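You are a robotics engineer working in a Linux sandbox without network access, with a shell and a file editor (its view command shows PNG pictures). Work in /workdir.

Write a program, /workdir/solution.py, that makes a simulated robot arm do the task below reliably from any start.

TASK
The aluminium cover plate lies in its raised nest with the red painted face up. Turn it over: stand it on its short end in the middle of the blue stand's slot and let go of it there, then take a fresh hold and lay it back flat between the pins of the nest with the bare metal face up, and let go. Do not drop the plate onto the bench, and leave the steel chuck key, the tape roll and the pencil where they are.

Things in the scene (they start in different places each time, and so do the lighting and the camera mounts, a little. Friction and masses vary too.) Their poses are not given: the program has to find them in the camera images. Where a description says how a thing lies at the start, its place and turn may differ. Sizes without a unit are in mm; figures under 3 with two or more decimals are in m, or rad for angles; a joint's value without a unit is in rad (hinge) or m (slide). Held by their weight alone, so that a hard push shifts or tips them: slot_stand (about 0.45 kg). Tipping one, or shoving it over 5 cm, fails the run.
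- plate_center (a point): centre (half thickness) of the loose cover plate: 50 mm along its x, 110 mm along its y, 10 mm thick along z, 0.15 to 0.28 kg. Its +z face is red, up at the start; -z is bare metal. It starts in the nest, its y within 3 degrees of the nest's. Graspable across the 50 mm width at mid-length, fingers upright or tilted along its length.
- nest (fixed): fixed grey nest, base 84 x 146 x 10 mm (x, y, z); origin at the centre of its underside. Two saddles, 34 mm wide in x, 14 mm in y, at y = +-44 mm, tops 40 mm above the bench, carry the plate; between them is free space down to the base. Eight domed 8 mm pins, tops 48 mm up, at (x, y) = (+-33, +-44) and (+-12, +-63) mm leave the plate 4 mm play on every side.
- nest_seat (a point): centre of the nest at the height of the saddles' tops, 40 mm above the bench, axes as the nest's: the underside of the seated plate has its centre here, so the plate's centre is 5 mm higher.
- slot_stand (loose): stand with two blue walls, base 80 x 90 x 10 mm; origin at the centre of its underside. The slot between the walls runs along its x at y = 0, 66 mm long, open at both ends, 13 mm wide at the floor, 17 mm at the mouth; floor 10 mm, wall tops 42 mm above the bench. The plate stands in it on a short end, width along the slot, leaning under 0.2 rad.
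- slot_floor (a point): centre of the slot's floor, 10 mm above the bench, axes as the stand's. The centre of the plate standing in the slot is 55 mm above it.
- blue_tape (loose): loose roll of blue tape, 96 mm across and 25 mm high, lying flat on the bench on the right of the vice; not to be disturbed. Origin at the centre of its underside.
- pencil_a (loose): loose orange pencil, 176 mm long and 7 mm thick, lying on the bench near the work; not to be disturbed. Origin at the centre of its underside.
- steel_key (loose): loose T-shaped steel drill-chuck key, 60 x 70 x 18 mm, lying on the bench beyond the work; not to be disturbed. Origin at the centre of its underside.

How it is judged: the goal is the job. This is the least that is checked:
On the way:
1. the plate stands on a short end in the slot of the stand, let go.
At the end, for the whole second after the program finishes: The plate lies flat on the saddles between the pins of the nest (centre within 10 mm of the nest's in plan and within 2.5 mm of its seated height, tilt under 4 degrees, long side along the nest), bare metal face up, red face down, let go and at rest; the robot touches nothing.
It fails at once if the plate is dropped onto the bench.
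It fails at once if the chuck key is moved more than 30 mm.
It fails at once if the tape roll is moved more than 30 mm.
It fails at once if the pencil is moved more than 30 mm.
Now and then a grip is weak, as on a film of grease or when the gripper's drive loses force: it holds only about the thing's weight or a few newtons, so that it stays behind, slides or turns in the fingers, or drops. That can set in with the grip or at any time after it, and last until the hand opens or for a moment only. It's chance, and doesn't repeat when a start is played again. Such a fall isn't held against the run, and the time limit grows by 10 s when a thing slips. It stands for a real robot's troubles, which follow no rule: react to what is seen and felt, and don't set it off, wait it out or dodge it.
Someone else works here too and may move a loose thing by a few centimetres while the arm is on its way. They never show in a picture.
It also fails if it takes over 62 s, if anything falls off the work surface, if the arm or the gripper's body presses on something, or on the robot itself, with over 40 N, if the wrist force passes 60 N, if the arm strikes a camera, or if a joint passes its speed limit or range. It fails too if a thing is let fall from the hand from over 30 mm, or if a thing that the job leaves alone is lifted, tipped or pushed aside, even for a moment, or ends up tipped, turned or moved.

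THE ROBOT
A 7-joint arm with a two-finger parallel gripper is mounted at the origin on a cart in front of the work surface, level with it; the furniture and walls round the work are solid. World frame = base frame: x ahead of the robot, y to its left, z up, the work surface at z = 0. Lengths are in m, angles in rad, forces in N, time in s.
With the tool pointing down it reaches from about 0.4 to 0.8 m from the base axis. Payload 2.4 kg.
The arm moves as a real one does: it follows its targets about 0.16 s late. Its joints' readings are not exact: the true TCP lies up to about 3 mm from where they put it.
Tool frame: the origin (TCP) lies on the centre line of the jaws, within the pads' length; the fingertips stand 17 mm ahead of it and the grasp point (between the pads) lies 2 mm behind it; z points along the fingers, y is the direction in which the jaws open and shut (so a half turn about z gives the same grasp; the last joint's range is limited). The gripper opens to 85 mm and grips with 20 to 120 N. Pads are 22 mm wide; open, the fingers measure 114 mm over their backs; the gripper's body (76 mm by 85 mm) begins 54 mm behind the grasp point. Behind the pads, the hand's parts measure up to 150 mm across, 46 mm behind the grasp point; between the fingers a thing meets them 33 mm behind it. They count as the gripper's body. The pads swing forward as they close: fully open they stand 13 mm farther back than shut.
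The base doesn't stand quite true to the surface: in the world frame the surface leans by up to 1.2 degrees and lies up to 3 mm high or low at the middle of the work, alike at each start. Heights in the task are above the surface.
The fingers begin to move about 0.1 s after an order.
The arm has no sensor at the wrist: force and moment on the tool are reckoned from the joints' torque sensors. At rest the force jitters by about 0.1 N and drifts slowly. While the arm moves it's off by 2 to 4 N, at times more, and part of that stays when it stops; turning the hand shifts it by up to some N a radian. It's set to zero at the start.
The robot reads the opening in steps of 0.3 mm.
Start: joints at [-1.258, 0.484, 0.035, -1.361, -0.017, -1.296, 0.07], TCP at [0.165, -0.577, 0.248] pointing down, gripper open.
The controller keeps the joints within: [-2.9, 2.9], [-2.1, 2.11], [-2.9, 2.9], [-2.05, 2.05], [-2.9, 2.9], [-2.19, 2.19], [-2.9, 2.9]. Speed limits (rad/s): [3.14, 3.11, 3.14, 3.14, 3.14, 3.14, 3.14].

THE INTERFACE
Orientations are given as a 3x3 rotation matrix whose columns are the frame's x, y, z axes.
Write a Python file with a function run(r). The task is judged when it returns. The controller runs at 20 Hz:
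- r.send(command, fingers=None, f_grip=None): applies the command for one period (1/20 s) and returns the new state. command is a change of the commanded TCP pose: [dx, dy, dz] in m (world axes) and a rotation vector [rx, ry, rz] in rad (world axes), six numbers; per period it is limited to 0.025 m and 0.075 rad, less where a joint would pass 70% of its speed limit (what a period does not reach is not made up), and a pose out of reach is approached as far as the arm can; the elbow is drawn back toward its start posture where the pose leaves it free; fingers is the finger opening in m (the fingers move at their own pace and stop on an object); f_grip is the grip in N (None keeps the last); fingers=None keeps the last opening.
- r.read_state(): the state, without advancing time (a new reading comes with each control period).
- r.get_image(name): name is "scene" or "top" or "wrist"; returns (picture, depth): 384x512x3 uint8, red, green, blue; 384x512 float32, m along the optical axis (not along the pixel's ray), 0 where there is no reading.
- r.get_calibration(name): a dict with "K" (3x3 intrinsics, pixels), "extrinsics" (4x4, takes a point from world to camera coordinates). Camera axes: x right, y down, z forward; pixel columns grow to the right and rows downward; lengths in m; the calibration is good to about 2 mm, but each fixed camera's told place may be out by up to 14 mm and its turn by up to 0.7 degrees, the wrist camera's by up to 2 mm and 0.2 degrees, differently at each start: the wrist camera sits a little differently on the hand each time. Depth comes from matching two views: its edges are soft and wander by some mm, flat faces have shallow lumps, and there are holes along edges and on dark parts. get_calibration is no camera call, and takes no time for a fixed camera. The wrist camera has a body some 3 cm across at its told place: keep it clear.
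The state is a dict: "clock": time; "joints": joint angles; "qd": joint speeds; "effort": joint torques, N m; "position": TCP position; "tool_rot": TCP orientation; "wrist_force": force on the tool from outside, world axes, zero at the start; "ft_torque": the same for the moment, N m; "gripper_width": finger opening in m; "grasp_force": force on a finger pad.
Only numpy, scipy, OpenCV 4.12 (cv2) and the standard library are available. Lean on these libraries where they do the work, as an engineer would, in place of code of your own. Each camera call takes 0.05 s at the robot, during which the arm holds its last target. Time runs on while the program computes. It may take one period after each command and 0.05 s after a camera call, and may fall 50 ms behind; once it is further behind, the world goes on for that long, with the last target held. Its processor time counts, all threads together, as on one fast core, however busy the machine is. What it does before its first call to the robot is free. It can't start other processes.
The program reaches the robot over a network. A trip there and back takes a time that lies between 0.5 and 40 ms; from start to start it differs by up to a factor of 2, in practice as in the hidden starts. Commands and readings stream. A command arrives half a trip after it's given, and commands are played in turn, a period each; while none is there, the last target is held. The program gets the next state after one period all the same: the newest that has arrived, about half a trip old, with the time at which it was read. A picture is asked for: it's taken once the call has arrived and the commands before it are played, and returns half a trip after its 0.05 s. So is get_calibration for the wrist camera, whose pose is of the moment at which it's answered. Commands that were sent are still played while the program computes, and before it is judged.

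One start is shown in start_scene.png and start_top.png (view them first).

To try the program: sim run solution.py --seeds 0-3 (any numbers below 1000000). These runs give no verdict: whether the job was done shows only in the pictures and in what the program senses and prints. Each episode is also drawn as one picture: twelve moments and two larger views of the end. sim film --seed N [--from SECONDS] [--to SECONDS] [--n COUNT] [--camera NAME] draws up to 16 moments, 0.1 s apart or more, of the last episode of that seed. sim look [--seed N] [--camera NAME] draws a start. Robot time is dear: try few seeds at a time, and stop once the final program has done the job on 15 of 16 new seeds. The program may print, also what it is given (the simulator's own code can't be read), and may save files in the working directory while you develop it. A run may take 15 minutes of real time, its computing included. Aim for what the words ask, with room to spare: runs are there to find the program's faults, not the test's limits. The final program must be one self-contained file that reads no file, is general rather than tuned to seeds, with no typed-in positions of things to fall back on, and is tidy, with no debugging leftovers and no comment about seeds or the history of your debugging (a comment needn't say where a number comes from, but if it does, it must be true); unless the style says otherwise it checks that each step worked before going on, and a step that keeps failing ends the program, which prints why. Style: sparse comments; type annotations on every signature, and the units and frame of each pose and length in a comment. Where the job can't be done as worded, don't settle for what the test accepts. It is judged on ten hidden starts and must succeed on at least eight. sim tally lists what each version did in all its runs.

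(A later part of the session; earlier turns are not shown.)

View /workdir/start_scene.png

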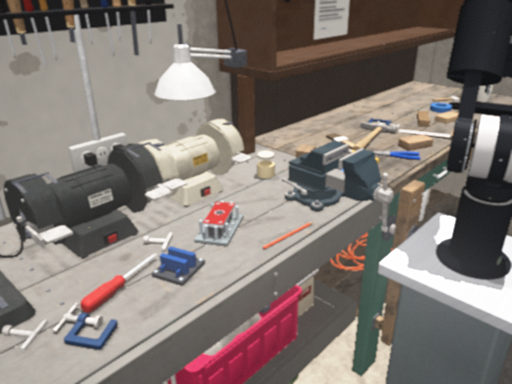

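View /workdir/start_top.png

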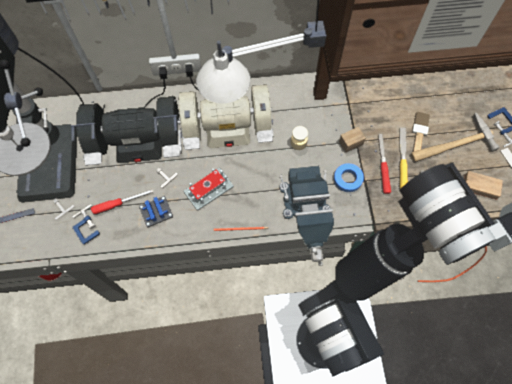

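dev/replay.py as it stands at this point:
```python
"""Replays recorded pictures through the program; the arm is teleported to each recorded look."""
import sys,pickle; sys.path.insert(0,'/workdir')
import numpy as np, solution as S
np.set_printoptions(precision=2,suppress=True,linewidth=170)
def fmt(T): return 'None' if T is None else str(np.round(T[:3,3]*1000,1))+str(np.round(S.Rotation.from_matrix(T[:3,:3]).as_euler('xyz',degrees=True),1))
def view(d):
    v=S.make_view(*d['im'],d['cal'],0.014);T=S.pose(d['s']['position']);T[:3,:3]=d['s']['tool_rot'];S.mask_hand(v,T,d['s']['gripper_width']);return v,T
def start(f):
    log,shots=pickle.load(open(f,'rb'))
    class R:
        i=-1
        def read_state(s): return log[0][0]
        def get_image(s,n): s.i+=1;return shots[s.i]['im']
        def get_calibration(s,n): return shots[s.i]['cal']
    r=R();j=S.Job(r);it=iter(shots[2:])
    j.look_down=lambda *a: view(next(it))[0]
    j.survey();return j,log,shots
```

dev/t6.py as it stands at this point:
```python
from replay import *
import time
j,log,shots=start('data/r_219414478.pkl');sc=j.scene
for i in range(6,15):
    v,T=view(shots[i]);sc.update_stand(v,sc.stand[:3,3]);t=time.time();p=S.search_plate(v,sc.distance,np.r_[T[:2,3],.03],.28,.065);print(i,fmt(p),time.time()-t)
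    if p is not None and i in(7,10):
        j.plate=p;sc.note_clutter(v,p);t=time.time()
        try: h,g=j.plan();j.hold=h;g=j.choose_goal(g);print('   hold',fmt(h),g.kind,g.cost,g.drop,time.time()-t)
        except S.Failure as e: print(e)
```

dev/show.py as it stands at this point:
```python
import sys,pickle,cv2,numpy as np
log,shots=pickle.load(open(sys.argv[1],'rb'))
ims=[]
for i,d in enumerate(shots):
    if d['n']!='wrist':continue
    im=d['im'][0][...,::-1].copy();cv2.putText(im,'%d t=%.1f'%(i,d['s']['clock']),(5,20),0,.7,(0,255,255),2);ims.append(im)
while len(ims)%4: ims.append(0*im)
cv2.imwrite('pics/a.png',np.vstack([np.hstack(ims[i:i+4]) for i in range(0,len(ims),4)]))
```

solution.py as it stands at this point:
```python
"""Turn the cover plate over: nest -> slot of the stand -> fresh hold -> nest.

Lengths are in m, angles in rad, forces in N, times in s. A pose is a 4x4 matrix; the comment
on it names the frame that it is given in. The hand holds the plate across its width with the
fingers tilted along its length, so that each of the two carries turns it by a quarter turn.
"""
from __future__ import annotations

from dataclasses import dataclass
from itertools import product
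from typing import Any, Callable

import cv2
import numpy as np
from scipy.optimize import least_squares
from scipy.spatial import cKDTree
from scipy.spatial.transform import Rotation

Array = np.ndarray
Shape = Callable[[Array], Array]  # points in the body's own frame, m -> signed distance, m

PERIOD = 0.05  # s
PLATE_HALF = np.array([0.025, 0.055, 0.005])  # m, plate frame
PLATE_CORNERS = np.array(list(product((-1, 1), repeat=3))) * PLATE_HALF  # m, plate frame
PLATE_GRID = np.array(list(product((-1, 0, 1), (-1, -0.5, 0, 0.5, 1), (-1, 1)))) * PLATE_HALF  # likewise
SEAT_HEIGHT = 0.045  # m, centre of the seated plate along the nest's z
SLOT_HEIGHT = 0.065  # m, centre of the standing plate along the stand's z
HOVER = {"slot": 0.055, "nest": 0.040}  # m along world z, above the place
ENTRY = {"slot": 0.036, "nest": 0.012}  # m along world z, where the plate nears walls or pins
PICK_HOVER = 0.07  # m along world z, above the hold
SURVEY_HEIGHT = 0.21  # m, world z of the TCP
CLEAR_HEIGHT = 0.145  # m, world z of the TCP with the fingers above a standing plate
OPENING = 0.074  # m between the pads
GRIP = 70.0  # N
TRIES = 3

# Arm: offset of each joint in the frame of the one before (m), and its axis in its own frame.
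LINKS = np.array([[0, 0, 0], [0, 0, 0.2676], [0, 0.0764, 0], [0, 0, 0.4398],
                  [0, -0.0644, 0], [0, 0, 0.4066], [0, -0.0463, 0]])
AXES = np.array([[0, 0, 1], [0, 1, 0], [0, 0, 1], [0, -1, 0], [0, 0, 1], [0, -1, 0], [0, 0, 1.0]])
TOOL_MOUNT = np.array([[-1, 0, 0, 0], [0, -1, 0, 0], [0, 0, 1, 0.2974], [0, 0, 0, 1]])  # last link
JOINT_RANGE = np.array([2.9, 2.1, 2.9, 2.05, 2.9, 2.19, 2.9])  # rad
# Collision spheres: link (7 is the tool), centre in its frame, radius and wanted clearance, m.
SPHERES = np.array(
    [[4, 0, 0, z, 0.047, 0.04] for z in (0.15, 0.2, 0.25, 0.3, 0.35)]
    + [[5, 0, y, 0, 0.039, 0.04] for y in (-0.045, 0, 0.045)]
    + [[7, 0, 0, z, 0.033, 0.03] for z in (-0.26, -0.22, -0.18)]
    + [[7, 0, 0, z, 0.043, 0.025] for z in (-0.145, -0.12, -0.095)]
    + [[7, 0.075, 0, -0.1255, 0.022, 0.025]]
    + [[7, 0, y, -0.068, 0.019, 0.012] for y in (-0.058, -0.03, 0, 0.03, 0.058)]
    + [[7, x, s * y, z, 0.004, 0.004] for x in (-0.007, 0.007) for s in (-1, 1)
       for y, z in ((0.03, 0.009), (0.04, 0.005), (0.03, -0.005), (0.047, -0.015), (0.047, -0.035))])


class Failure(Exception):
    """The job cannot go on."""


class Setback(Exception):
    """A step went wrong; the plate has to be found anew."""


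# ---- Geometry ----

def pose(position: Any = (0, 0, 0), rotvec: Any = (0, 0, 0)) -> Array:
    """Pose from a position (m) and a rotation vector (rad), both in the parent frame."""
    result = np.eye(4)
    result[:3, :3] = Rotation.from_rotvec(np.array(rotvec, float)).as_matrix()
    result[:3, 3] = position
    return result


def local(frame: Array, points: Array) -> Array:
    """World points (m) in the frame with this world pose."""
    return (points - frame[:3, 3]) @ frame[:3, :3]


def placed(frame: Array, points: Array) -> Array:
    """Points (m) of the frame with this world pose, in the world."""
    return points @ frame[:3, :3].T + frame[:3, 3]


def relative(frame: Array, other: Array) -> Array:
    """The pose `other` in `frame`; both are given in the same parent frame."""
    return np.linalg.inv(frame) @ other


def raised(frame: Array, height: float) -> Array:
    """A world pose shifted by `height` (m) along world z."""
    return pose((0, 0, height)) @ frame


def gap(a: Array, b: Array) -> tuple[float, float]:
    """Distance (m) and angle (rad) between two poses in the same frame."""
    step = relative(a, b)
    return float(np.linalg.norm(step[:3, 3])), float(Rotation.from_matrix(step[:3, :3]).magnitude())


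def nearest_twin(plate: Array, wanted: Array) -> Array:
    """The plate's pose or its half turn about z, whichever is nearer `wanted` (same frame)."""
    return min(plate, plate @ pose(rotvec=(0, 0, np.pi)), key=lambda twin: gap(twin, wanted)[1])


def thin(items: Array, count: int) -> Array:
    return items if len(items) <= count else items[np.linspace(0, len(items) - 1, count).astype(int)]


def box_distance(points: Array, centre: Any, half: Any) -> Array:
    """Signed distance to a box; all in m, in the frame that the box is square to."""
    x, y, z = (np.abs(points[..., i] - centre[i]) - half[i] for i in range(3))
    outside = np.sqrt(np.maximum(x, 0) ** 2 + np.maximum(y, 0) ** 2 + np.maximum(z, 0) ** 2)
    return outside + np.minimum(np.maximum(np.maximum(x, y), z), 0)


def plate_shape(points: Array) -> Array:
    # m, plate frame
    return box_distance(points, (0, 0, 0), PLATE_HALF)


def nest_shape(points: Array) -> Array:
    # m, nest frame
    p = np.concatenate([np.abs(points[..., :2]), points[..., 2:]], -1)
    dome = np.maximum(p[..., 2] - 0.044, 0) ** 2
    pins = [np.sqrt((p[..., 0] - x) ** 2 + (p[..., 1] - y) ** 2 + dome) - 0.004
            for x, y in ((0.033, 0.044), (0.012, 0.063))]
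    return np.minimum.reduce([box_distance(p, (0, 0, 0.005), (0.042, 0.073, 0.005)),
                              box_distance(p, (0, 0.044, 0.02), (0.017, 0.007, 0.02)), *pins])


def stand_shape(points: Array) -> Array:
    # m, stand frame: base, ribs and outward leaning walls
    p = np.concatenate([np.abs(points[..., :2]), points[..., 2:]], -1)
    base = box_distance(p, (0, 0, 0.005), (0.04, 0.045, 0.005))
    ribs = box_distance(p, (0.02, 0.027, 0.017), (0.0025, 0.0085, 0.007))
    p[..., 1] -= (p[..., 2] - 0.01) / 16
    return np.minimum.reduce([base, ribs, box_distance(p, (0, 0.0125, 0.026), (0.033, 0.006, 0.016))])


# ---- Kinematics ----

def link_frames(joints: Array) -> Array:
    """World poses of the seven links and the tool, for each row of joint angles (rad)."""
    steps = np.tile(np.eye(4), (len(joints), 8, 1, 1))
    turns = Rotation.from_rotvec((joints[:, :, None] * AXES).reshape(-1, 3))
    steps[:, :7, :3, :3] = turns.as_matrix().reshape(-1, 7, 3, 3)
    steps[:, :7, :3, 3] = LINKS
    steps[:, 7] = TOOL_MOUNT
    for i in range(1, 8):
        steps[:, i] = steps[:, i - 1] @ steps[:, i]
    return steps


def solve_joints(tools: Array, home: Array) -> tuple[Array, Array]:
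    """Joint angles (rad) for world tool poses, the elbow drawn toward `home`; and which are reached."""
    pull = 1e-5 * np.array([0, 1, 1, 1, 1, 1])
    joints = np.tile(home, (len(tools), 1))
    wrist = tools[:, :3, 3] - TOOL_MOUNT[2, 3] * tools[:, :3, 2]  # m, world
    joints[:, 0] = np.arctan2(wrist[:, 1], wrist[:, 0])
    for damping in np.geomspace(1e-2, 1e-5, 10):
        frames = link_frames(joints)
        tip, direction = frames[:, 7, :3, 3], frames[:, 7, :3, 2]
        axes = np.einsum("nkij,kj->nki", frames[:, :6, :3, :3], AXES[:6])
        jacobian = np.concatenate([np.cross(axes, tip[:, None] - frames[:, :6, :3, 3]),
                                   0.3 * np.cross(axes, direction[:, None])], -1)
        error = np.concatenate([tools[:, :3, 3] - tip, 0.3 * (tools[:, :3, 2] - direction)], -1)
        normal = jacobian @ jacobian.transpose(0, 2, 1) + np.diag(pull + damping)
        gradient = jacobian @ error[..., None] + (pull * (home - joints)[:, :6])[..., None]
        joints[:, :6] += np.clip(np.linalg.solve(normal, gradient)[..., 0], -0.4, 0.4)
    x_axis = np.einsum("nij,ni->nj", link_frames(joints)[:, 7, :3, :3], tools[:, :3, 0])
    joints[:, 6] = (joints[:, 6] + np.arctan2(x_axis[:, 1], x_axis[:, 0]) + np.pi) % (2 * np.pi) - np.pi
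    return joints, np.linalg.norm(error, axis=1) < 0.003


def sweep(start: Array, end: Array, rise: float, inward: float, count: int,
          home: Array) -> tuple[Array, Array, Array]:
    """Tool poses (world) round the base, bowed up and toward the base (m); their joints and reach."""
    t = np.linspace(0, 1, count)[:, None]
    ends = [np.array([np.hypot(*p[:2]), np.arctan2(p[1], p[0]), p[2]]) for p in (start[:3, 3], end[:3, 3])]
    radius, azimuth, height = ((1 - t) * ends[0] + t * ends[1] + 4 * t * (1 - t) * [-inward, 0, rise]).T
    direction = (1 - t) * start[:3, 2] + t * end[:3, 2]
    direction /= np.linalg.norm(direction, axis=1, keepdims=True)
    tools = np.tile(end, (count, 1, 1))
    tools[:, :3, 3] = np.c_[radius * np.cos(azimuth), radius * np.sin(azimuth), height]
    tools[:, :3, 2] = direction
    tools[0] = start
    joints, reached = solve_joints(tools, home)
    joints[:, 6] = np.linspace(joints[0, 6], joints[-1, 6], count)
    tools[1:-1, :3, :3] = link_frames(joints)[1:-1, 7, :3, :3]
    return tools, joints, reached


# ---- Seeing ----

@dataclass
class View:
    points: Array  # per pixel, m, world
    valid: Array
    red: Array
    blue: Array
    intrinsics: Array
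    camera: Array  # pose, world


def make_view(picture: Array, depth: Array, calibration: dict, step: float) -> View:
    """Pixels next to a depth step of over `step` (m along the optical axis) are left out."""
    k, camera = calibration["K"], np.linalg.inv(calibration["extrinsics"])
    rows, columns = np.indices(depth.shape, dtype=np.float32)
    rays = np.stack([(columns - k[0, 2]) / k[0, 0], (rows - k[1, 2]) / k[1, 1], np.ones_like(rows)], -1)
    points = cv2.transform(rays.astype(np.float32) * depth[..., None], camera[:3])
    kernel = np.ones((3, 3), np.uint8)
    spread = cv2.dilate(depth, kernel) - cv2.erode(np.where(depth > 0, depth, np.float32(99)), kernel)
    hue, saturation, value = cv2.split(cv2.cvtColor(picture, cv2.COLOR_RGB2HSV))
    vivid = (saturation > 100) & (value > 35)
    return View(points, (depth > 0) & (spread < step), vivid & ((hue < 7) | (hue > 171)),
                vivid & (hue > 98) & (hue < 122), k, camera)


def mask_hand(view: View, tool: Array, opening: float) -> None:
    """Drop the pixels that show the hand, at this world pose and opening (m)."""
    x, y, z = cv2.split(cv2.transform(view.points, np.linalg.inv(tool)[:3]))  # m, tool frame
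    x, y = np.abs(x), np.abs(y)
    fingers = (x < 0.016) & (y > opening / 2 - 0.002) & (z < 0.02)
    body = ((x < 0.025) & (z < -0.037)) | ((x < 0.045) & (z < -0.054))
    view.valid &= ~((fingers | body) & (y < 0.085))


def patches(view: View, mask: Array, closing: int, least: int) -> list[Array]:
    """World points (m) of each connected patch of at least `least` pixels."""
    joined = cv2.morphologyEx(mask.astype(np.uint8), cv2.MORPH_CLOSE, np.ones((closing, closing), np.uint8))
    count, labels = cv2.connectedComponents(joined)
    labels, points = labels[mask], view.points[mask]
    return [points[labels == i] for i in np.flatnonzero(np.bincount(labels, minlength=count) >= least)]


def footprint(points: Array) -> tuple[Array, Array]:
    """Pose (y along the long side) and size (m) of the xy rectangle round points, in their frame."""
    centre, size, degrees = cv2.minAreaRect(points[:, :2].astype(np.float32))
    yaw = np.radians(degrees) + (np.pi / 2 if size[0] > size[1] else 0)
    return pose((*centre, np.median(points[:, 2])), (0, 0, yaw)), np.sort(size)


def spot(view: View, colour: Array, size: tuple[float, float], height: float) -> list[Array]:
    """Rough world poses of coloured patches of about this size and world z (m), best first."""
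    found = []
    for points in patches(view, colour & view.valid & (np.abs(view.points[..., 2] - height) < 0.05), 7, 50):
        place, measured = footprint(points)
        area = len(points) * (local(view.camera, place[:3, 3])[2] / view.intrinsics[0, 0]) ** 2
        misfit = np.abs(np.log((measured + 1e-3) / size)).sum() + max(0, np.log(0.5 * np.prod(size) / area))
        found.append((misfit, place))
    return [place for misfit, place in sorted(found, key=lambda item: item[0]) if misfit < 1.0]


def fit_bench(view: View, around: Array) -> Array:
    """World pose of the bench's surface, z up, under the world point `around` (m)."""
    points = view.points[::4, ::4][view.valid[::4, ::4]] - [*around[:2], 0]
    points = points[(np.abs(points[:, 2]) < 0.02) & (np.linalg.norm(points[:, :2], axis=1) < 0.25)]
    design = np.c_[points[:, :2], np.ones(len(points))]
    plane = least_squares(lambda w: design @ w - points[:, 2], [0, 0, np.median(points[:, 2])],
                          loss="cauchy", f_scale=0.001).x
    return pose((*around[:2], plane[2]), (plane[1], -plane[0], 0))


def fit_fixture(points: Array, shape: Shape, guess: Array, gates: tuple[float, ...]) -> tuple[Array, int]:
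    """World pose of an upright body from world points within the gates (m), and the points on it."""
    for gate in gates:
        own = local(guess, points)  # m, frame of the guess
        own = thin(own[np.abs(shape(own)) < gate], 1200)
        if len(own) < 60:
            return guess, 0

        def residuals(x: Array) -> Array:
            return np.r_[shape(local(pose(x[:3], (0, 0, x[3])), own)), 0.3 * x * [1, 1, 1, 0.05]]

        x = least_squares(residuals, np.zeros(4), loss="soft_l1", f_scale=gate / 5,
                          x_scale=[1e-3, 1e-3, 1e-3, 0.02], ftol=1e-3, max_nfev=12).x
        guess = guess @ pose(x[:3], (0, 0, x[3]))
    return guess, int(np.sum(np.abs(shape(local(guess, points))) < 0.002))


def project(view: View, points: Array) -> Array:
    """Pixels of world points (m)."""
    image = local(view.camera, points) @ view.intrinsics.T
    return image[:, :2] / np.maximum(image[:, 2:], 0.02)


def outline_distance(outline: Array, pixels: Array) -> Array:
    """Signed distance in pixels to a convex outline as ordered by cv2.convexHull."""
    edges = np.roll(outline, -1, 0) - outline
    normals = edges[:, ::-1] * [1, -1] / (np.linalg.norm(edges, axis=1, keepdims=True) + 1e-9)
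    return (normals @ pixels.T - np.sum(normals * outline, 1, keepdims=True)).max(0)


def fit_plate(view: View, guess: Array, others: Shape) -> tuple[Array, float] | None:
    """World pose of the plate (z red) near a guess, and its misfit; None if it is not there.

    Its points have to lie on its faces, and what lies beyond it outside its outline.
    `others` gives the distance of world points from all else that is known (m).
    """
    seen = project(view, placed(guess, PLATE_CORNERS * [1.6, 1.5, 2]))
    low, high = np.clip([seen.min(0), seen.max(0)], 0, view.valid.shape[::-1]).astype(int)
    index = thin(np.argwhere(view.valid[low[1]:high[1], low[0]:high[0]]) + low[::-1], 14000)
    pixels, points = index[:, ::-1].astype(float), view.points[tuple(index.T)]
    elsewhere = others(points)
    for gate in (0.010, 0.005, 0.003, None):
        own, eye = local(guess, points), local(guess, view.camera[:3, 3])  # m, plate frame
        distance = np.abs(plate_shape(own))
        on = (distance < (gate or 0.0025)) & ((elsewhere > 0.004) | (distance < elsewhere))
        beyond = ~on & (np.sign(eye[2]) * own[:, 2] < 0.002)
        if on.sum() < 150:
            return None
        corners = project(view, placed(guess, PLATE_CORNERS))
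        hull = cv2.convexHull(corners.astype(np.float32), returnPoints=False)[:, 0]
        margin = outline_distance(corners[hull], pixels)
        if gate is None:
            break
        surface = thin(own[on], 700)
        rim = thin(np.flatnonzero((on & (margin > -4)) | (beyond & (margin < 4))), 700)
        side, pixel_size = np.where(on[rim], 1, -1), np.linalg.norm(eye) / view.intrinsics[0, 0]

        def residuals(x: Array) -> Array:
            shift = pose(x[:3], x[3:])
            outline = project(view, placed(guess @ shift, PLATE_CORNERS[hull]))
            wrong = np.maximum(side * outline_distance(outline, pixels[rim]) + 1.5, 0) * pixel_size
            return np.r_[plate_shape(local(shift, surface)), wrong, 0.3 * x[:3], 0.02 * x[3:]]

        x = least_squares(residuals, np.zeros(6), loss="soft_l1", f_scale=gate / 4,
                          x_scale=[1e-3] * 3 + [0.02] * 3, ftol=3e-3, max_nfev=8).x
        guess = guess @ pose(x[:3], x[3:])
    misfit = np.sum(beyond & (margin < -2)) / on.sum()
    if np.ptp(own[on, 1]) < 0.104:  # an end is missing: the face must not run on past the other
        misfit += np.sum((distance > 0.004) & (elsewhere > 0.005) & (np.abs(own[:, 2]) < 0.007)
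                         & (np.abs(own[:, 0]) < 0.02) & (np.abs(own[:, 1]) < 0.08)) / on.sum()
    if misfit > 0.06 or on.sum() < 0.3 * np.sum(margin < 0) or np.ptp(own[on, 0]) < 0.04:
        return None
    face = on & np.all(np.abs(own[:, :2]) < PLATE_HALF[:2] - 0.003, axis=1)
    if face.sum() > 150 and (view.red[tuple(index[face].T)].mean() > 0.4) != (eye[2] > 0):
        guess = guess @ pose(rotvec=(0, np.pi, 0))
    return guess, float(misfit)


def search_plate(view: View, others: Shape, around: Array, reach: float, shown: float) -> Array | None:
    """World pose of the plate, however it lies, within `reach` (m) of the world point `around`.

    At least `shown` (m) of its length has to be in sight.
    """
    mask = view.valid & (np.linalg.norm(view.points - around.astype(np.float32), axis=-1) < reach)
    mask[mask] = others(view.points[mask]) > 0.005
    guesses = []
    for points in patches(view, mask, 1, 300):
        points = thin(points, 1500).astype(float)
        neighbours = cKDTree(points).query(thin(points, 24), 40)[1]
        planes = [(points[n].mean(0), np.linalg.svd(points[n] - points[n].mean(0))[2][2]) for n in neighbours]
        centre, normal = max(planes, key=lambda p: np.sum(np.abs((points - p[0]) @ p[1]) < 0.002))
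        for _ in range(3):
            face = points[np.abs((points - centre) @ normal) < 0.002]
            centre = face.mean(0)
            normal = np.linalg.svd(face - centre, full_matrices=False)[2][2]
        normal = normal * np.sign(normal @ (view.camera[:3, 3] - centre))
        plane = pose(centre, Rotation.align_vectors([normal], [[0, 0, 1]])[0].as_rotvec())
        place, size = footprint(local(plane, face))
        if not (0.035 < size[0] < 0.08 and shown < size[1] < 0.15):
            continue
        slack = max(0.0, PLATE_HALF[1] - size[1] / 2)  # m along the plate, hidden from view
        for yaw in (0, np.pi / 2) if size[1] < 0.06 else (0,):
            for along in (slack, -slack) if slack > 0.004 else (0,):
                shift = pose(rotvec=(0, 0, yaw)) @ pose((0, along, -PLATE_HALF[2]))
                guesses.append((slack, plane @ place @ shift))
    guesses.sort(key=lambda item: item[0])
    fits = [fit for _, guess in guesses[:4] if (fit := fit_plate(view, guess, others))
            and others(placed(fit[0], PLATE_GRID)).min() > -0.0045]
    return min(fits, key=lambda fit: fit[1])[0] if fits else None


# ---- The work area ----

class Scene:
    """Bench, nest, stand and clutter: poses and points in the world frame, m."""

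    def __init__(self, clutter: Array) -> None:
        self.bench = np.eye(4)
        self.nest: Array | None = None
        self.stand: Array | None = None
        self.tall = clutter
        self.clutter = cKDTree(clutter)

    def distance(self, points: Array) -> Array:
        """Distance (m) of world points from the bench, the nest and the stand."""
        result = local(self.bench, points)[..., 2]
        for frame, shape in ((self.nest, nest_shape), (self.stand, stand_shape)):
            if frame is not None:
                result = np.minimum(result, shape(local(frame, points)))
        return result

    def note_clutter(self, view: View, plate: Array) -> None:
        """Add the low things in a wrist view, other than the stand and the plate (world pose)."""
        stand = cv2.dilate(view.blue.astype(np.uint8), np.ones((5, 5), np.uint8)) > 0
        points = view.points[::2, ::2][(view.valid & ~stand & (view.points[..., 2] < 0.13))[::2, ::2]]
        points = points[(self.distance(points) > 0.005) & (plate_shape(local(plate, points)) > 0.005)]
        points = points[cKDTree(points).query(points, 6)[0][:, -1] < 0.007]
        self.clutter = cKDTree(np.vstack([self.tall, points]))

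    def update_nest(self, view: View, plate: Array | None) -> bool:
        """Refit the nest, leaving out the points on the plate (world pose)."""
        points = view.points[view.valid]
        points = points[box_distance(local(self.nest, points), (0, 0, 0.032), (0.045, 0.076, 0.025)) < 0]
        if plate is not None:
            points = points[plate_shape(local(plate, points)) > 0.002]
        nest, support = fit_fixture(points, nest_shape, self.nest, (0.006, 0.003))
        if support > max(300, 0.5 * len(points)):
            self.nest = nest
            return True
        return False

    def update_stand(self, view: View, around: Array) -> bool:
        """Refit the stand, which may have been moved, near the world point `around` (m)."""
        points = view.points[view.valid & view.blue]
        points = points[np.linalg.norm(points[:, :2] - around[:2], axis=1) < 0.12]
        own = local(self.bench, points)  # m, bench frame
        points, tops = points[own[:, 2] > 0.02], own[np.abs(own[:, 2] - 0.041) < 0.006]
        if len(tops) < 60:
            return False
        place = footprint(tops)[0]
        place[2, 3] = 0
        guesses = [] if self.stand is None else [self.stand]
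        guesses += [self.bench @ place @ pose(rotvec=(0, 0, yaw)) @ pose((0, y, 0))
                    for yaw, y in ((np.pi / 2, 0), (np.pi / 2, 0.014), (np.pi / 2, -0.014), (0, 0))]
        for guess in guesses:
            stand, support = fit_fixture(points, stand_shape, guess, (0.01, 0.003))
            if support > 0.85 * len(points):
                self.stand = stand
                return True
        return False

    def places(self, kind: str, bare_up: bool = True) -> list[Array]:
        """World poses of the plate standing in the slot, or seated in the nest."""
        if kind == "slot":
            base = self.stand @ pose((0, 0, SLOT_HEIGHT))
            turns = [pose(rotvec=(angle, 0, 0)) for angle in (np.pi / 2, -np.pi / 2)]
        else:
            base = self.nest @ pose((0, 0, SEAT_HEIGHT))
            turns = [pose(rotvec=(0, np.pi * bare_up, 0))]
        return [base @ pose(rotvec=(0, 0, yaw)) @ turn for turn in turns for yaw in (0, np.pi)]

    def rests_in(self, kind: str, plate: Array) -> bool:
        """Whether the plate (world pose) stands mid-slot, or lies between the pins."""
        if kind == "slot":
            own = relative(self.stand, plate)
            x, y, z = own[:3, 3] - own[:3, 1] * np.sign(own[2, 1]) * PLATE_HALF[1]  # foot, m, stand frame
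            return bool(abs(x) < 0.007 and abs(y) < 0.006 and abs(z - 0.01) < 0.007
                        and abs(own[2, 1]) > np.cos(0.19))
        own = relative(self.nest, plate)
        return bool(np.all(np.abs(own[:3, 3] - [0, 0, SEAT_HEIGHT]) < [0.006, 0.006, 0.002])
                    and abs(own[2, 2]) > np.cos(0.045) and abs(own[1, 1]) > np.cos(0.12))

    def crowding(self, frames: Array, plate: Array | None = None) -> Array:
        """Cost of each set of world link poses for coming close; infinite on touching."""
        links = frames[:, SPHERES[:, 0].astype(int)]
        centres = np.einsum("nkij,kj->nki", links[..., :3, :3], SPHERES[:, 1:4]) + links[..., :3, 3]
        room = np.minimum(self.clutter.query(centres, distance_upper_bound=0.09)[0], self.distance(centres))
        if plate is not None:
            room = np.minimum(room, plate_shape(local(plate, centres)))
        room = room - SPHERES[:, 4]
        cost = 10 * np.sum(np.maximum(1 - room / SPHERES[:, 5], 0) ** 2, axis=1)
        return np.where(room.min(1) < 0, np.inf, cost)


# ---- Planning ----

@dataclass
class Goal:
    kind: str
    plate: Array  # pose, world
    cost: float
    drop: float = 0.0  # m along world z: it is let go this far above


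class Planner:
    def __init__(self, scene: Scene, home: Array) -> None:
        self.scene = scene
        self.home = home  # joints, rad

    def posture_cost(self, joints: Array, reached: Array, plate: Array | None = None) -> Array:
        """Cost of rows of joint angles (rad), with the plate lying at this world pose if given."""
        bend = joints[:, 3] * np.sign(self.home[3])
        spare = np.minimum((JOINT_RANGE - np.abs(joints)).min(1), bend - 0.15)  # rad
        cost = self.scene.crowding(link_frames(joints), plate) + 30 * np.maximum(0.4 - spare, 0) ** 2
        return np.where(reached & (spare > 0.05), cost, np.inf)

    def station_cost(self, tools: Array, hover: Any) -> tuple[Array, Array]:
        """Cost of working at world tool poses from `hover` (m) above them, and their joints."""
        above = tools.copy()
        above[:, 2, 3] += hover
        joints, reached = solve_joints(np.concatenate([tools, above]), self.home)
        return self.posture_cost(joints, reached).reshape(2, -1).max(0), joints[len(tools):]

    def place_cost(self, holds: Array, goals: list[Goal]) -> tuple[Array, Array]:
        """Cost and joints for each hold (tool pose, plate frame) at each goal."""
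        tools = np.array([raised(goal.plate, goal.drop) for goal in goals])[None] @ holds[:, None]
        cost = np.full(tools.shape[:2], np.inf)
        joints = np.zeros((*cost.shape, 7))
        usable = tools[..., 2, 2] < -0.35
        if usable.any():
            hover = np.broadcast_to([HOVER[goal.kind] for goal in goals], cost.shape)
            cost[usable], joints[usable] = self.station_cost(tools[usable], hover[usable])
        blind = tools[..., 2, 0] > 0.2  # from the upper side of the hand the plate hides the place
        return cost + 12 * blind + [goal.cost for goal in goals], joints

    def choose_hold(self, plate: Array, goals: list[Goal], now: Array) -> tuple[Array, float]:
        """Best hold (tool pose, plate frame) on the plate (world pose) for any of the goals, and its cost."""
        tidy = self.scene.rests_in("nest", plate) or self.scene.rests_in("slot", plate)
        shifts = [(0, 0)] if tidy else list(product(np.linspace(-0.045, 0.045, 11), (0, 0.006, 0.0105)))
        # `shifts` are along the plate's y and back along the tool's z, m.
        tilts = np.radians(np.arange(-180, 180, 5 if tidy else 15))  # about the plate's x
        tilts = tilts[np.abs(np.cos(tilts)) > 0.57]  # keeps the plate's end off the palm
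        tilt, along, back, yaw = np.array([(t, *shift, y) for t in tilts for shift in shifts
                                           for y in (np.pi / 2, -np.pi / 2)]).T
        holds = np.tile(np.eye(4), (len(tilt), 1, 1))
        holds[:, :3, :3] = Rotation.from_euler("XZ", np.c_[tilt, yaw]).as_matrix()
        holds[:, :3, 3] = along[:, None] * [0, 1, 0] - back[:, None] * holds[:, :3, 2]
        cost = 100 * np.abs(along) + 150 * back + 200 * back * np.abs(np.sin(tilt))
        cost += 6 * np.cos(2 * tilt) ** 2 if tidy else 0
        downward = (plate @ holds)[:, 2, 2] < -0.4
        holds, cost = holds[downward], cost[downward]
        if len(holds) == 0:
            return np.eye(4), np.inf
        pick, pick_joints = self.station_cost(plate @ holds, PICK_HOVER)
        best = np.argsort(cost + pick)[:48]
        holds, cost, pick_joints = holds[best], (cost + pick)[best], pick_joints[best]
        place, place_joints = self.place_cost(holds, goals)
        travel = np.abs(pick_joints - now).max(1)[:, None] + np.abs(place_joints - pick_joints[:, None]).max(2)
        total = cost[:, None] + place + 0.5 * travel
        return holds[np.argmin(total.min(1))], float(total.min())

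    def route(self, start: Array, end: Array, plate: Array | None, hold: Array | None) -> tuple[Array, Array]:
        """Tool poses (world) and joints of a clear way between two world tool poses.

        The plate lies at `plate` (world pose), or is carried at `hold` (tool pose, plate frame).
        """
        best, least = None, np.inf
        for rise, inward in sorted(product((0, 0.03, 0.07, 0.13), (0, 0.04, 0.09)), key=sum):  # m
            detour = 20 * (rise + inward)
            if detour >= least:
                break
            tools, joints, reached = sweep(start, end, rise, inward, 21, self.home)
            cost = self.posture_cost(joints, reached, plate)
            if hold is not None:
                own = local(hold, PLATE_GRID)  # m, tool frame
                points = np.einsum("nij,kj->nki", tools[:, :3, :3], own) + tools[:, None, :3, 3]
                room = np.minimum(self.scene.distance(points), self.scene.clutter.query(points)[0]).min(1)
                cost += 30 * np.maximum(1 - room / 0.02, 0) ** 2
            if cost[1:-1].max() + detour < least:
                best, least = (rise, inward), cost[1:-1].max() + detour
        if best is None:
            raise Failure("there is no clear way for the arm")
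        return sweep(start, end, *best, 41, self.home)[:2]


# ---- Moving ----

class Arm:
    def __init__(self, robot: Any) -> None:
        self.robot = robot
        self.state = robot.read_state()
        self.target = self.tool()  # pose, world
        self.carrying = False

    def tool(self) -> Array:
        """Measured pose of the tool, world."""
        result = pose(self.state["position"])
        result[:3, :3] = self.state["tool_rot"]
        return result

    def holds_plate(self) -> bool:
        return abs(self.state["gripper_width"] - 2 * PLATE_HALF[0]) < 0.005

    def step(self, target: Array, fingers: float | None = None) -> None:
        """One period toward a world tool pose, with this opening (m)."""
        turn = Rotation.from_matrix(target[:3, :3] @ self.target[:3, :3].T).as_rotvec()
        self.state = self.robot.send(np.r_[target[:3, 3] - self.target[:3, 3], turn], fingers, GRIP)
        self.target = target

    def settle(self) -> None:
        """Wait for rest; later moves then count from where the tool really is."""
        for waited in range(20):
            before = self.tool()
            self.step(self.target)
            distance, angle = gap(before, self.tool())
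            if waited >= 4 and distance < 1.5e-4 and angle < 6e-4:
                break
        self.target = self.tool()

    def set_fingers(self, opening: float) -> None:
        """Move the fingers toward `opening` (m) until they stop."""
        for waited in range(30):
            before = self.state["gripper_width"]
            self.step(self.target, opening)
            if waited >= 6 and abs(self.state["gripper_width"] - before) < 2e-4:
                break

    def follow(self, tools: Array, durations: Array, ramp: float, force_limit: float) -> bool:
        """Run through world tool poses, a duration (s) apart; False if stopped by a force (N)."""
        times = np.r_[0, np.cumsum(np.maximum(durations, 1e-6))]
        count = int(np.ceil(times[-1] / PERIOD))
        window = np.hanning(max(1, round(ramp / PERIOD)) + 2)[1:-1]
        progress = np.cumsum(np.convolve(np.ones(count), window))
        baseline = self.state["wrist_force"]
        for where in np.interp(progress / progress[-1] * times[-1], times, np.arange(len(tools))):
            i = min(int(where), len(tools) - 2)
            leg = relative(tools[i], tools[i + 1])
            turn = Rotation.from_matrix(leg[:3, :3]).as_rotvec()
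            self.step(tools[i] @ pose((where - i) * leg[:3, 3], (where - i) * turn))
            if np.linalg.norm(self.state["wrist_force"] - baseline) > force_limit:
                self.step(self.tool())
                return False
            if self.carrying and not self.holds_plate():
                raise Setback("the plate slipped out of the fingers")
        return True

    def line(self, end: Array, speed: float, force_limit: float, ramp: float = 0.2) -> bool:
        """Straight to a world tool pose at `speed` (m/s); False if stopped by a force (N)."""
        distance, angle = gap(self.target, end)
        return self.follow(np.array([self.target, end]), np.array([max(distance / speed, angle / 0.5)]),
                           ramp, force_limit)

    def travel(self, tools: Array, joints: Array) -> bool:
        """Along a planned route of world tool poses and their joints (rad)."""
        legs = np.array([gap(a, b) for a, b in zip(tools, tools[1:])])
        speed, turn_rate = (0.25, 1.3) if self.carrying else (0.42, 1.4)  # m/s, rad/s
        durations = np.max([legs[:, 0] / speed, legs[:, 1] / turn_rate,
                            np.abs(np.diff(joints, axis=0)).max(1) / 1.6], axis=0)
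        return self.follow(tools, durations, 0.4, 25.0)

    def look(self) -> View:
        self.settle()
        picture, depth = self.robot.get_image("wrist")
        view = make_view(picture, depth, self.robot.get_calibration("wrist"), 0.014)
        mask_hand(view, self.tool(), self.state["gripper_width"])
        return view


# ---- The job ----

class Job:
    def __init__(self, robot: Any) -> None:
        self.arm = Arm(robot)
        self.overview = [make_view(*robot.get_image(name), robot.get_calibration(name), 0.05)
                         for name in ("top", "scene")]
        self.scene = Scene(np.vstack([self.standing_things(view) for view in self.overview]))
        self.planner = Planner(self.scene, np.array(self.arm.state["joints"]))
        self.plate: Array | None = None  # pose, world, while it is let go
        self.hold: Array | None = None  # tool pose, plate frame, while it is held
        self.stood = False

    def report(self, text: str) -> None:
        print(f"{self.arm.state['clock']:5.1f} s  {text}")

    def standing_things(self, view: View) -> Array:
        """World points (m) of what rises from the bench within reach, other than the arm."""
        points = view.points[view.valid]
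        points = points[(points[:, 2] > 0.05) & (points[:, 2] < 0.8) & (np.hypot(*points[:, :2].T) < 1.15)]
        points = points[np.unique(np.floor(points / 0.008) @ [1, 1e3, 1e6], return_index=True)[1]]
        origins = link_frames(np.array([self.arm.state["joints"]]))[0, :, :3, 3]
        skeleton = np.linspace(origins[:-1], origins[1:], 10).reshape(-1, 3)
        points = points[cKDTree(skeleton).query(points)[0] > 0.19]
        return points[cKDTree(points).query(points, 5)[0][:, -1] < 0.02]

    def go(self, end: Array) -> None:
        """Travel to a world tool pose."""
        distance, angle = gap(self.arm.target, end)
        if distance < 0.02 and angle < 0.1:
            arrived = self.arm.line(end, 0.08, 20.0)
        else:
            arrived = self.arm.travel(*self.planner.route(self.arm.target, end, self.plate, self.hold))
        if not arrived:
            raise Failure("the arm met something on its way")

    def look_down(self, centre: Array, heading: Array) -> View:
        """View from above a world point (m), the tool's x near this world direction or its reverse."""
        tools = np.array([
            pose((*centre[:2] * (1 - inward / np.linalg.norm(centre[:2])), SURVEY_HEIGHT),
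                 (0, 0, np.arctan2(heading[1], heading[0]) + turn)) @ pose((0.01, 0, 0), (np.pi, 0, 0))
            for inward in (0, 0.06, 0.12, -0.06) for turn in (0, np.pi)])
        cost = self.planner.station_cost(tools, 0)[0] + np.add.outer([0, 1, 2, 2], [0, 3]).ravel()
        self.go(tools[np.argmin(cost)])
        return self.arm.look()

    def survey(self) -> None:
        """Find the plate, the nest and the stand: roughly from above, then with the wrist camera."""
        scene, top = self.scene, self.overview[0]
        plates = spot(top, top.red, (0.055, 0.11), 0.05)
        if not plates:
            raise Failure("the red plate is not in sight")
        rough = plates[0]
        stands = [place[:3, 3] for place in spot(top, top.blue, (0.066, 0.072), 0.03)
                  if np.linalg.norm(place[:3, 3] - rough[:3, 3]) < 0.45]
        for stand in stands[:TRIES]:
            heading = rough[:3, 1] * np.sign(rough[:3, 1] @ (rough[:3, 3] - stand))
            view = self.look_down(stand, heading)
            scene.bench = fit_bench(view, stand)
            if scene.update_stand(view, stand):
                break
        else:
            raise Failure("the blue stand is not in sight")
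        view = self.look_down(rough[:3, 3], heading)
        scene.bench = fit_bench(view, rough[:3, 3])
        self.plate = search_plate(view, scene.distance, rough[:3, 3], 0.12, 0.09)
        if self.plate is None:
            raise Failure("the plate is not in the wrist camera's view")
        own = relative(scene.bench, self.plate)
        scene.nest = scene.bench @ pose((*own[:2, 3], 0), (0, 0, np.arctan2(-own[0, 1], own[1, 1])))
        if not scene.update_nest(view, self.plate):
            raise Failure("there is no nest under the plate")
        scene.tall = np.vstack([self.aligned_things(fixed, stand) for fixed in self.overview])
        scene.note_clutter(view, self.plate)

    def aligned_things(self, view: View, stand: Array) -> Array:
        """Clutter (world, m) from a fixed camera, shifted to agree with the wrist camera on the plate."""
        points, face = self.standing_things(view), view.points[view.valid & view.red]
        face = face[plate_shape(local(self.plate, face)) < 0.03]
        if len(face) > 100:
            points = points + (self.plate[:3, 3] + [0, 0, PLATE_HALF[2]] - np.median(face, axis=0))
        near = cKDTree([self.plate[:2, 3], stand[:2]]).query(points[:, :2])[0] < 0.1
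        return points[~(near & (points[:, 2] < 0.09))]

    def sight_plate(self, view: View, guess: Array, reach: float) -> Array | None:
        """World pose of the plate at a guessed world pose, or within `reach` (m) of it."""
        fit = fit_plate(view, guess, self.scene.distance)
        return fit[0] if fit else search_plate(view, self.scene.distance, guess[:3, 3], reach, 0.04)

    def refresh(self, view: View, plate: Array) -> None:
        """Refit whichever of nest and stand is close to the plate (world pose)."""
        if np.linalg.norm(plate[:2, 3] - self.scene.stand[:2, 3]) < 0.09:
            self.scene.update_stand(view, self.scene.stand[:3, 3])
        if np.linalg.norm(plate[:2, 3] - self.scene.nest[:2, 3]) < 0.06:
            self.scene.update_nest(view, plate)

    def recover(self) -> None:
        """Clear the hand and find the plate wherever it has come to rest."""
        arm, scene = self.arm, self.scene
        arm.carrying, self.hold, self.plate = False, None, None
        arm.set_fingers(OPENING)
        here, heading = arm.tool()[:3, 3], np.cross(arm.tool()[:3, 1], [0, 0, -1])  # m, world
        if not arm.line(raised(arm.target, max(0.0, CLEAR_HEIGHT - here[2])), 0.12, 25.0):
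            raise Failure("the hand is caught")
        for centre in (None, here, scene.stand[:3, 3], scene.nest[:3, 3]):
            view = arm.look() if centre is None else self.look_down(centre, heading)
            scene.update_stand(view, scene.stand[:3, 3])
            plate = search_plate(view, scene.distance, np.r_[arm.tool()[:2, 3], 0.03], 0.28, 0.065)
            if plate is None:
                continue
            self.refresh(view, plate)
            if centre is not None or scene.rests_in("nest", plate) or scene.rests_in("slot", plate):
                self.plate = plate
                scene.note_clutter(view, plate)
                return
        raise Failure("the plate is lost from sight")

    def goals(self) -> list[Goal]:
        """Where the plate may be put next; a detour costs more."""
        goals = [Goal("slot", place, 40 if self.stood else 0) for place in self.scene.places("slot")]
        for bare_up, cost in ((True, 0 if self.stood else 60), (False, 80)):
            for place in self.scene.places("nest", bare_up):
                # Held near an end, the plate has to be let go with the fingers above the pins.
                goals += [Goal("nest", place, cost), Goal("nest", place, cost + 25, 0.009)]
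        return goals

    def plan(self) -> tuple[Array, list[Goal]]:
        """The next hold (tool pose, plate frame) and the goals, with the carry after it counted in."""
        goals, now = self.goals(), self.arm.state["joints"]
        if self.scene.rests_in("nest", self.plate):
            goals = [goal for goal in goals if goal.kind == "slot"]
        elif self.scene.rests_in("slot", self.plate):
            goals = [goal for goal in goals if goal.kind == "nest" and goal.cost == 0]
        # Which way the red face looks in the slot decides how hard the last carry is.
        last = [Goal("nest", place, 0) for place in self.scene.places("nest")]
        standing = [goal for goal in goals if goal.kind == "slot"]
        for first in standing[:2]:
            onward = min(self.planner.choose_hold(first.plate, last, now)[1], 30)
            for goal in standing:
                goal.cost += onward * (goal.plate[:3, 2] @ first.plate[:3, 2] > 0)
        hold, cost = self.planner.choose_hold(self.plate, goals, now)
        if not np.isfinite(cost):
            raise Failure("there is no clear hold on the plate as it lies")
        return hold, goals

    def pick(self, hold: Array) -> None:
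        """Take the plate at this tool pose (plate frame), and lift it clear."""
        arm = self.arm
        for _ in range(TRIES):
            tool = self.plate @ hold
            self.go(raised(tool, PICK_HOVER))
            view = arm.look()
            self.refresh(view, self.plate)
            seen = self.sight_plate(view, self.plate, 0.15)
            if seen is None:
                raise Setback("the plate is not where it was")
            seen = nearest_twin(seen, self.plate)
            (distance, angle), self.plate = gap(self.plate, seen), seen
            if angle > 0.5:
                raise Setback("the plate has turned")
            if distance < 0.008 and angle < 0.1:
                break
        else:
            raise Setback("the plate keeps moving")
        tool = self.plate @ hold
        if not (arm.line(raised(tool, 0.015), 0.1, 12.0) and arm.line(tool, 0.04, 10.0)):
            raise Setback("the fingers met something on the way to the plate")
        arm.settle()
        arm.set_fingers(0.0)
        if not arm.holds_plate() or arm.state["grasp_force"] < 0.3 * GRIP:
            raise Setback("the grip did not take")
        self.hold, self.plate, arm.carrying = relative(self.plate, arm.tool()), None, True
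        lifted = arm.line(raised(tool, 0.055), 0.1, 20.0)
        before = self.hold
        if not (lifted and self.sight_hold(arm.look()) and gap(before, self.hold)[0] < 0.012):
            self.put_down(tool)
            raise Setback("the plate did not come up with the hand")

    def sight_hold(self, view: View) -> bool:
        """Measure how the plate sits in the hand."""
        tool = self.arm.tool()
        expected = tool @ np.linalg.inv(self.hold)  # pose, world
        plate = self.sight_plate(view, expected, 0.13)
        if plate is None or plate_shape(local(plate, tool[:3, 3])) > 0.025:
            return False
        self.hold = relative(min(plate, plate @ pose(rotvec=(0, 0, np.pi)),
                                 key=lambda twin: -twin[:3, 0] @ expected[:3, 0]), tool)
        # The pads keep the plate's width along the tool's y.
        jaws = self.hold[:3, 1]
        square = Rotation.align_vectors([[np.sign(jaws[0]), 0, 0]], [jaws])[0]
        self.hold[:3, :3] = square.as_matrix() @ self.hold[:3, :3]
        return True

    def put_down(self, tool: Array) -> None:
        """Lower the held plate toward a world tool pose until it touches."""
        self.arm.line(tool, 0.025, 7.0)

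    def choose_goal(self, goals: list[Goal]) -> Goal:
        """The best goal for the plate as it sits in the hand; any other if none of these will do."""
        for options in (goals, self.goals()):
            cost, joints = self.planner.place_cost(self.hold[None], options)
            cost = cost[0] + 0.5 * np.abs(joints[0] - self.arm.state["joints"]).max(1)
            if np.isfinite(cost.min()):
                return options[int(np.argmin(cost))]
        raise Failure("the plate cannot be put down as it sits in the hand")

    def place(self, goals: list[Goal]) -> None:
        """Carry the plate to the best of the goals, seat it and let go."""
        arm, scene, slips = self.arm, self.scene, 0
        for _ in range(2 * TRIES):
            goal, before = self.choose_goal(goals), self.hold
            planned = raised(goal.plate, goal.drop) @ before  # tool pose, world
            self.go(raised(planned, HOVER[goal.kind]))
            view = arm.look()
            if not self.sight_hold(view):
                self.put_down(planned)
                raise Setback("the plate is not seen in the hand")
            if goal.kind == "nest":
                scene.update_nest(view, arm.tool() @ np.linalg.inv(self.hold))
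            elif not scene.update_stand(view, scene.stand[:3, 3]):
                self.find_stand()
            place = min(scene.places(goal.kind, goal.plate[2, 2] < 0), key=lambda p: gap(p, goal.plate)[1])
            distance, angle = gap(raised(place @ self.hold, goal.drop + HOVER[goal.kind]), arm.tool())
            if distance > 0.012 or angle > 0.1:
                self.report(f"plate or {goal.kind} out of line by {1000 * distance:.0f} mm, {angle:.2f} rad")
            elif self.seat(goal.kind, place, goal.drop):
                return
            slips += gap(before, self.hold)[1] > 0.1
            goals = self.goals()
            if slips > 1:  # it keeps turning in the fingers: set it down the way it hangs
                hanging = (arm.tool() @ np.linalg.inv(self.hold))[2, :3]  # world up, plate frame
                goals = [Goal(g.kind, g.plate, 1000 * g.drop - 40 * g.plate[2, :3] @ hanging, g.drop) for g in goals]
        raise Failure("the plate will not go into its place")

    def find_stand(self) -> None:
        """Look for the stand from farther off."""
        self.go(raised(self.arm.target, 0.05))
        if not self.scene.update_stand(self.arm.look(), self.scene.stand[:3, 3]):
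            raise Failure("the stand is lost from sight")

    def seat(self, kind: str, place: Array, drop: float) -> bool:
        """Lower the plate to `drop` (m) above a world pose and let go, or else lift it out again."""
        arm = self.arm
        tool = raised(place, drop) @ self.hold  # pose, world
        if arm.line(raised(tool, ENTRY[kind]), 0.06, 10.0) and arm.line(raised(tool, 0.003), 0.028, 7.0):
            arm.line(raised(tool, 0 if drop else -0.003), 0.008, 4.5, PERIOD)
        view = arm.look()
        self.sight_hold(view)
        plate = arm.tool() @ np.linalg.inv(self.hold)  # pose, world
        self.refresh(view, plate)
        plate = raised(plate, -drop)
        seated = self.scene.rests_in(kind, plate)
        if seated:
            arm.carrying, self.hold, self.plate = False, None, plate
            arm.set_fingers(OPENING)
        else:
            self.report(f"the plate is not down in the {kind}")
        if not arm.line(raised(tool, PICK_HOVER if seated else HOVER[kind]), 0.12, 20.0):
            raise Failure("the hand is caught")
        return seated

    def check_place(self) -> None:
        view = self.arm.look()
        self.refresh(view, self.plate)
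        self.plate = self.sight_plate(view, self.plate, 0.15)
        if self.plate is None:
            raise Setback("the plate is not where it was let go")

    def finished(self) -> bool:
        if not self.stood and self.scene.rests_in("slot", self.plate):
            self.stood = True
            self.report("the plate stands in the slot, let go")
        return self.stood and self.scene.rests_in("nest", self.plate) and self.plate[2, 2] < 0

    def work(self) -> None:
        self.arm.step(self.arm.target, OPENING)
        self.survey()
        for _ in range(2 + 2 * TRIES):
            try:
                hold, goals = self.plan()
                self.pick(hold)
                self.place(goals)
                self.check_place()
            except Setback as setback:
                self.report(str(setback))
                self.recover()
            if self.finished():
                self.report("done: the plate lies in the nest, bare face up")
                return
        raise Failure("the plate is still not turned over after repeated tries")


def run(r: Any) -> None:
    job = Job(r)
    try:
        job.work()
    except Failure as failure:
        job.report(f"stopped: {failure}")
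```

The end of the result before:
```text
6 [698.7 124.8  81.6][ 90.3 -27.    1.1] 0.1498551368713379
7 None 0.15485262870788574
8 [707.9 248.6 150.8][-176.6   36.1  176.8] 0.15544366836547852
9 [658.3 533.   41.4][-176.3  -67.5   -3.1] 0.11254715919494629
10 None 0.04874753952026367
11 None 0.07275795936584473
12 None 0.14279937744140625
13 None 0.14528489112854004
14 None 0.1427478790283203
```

```bash
cd /workdir; cat > dev/t7.py <<'E'
from replay import *
import re,cv2
src=open('/workdir/solution.py').read().replace("    if misfit > 0.0","    print('    fit',guess[:3,3]*1000,'misfit %.3f on %d cover %.2f'%(misfit,on.sum(),on.sum()/np.sum(margin<0)),np.ptp(own[on],axis=0)*1000,'pen %.1f'%(1000*others(placed(guess,PLATE_GRID)).min()))\n    if misfit > 0.0").replace("        if not (0.035 <","        print('  patch',centre*1000,size*1000,len(face),len(points))\n        if not (0.035 <")
exec(src,S.__dict__)
j,log,shots=start('data/r_219414478.pkl');sc=j.scene
for i in (6,7,8,10):
    v,T=view(shots[i]);sc.update_stand(v,sc.stand[:3,3]);p=S.search_plate(v,sc.distance,np.r_[T[:2,3],.03],.28,.065);print(i,fmt(p))
v,T=view(shots[10]);z=S.local(sc.bench,v.points)[...,2]
cv2.imwrite('pics/a.png',cv2.resize(cv2.applyColorMap((np.clip((z+.003)/.02,0,1)*255*v.valid).astype(np.uint8),cv2.COLORMAP_TURBO),None,fx=2,fy=2))
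E
python3 dev/t7.py
```

View /workdir/pics/a.png

```text
  patch [425.8  439.09  16.35] [ 84.52 145.23] 1200 1500
  patch [447.18 408.63  55.89] [ 48.55 108.01] 1458 1500
  patch [482.05 409.44  15.91] [14.25 88.14] 547 672
    fit [448.01 404.68  50.82] misfit 0.000 on 4531 cover 1.00 [ 49.35 112.2   13.26] pen 39.9
  patch [559.29 303.66  11.17] [  9.17 110.63] 1497 1500
  patch [677.02 244.47  31.68] [ 47.   124.73] 771 1500
  patch [626.01 322.88 102.55] [10.2  22.85] 739 930
  patch [684.21 237.74 112.3 ] [47.1  83.64] 571 1500
  patch [451.46  40.97  67.51] [101.96 123.6 ] 776 1500
  patch [693.46 129.64  79.48] [ 62.67 109.55] 1457 1500
  patch [655.84  10.76  21.88] [30.32 32.03] 309 736
    fit [681.49 234.09  29.12] misfit 0.052 on 3183 cover 0.83 [ 54.47 114.75  14.87] pen -1.0
    fit [698.71 124.78  81.63] misfit 0.018 on 2689 cover 0.73 [ 54.92 104.66  13.13] pen 20.0
    fit [689.99 243.05 117.09] misfit 0.238 on 3787 cover 0.82 [54.97 86.88 14.93] pen 88.2
    fit [690.11 244.79 116.84] misfit 0.230 on 3383 cover 0.83 [54.98 85.44 14.61] pen 88.0
6 [698.7 124.8  81.6][ 90.3 -27.    1.1]
  patch [665.06 343.13 149.16] [64.24 82.72] 406 1500
  patch [567.27 330.88  15.01] [ 64.77 162.65] 1343 1500
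  patch [372.58 239.41  10.18] [  8.83 168.53] 613 620
  patch [677.81 248.36  38.42] [ 51.65 100.58] 584 1500
  patch [707.5  259.42 155.47] [40.9  93.35] 654 1500
  patch [482.42  60.79  15.07] [24.74 43.8 ] 242 511
  patch [691.21 131.66 132.76] [42.12 45.12] 1165 1182
  patch [410.04  43.56  87.59] [23.61 45.19] 441 481
    fit [683.24 235.83  37.61] misfit 0.186 on 2649 cover 0.69 [ 53.73 108.09  15.  ] pen 9.9
    fit [682.77 235.49  36.78] misfit 0.151 on 2734 cover 0.73 [ 54.29 107.19  14.97] pen 7.9
    fit [705.85 248.71 148.95] misfit 0.071 on 5895 cover 0.92 [54.98 95.31 14.73] pen 122.0
    fit [707.22 249.5  150.21] misfit 0.071 on 6865 cover 0.91 [54.99 95.04 14.92] pen 124.5
7 None
  patch [666.09 343.03 151.32] [64.8  83.87] 440 1500
  patch [567.78 331.24  14.92] [ 62.68 177.19] 1361 1500
  patch [372.48 240.83  10.16] [  9.21 169.26] 628 636
  patch [694.98 239.33  54.91] [ 30.59 103.16] 571 1500
  patch [706.31 261.44 154.75] [ 39.53 100.44] 621 1500
  patch [484.04  62.18  16.17] [28.73 49.03] 245 509
  patch [690.75 131.78 134.19] [41.24 44.51] 1185 1212
  patch [409.95  43.59  88.08] [24.62 46.17] 462 497
    fit [707.86 248.58 150.78] misfit 0.057 on 6274 cover 0.93 [54.97 95.47 14.96] pen 125.4
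    fit [707.59 249.05 150.42] misfit 0.063 on 6931 cover 0.92 [55.   96.5  14.93] pen 124.4
    fit [658.28 329.61 121.81] misfit 0.281 on 3514 cover 0.72 [55.   80.43 14.86] pen 60.8
    fit [673.98 343.   156.09] misfit 0.076 on 3478 cover 0.93 [54.79 78.49 14.97] pen 97.7
8 [707.9 248.6 150.8][-176.6   36.1  176.8]
  patch [654.46 460.98  20.65] [16.95 17.98] 600 698
  patch [602.59 399.21 113.14] [13.78 48.1 ] 1103 1500
  patch [567.89 331.88  14.67] [ 63.18 170.76] 1330 1500
  patch [628.11 338.61 106.5 ] [19.85 52.35] 1290 1500
  patch [372.11 275.7   10.67] [ 7.88 80.28] 698 704
  patch [677.25 284.01  32.04] [24.1  50.52] 702 1500
  patch [671.48 183.88  21.4 ] [29.33 47.75] 786 811
10 None
```

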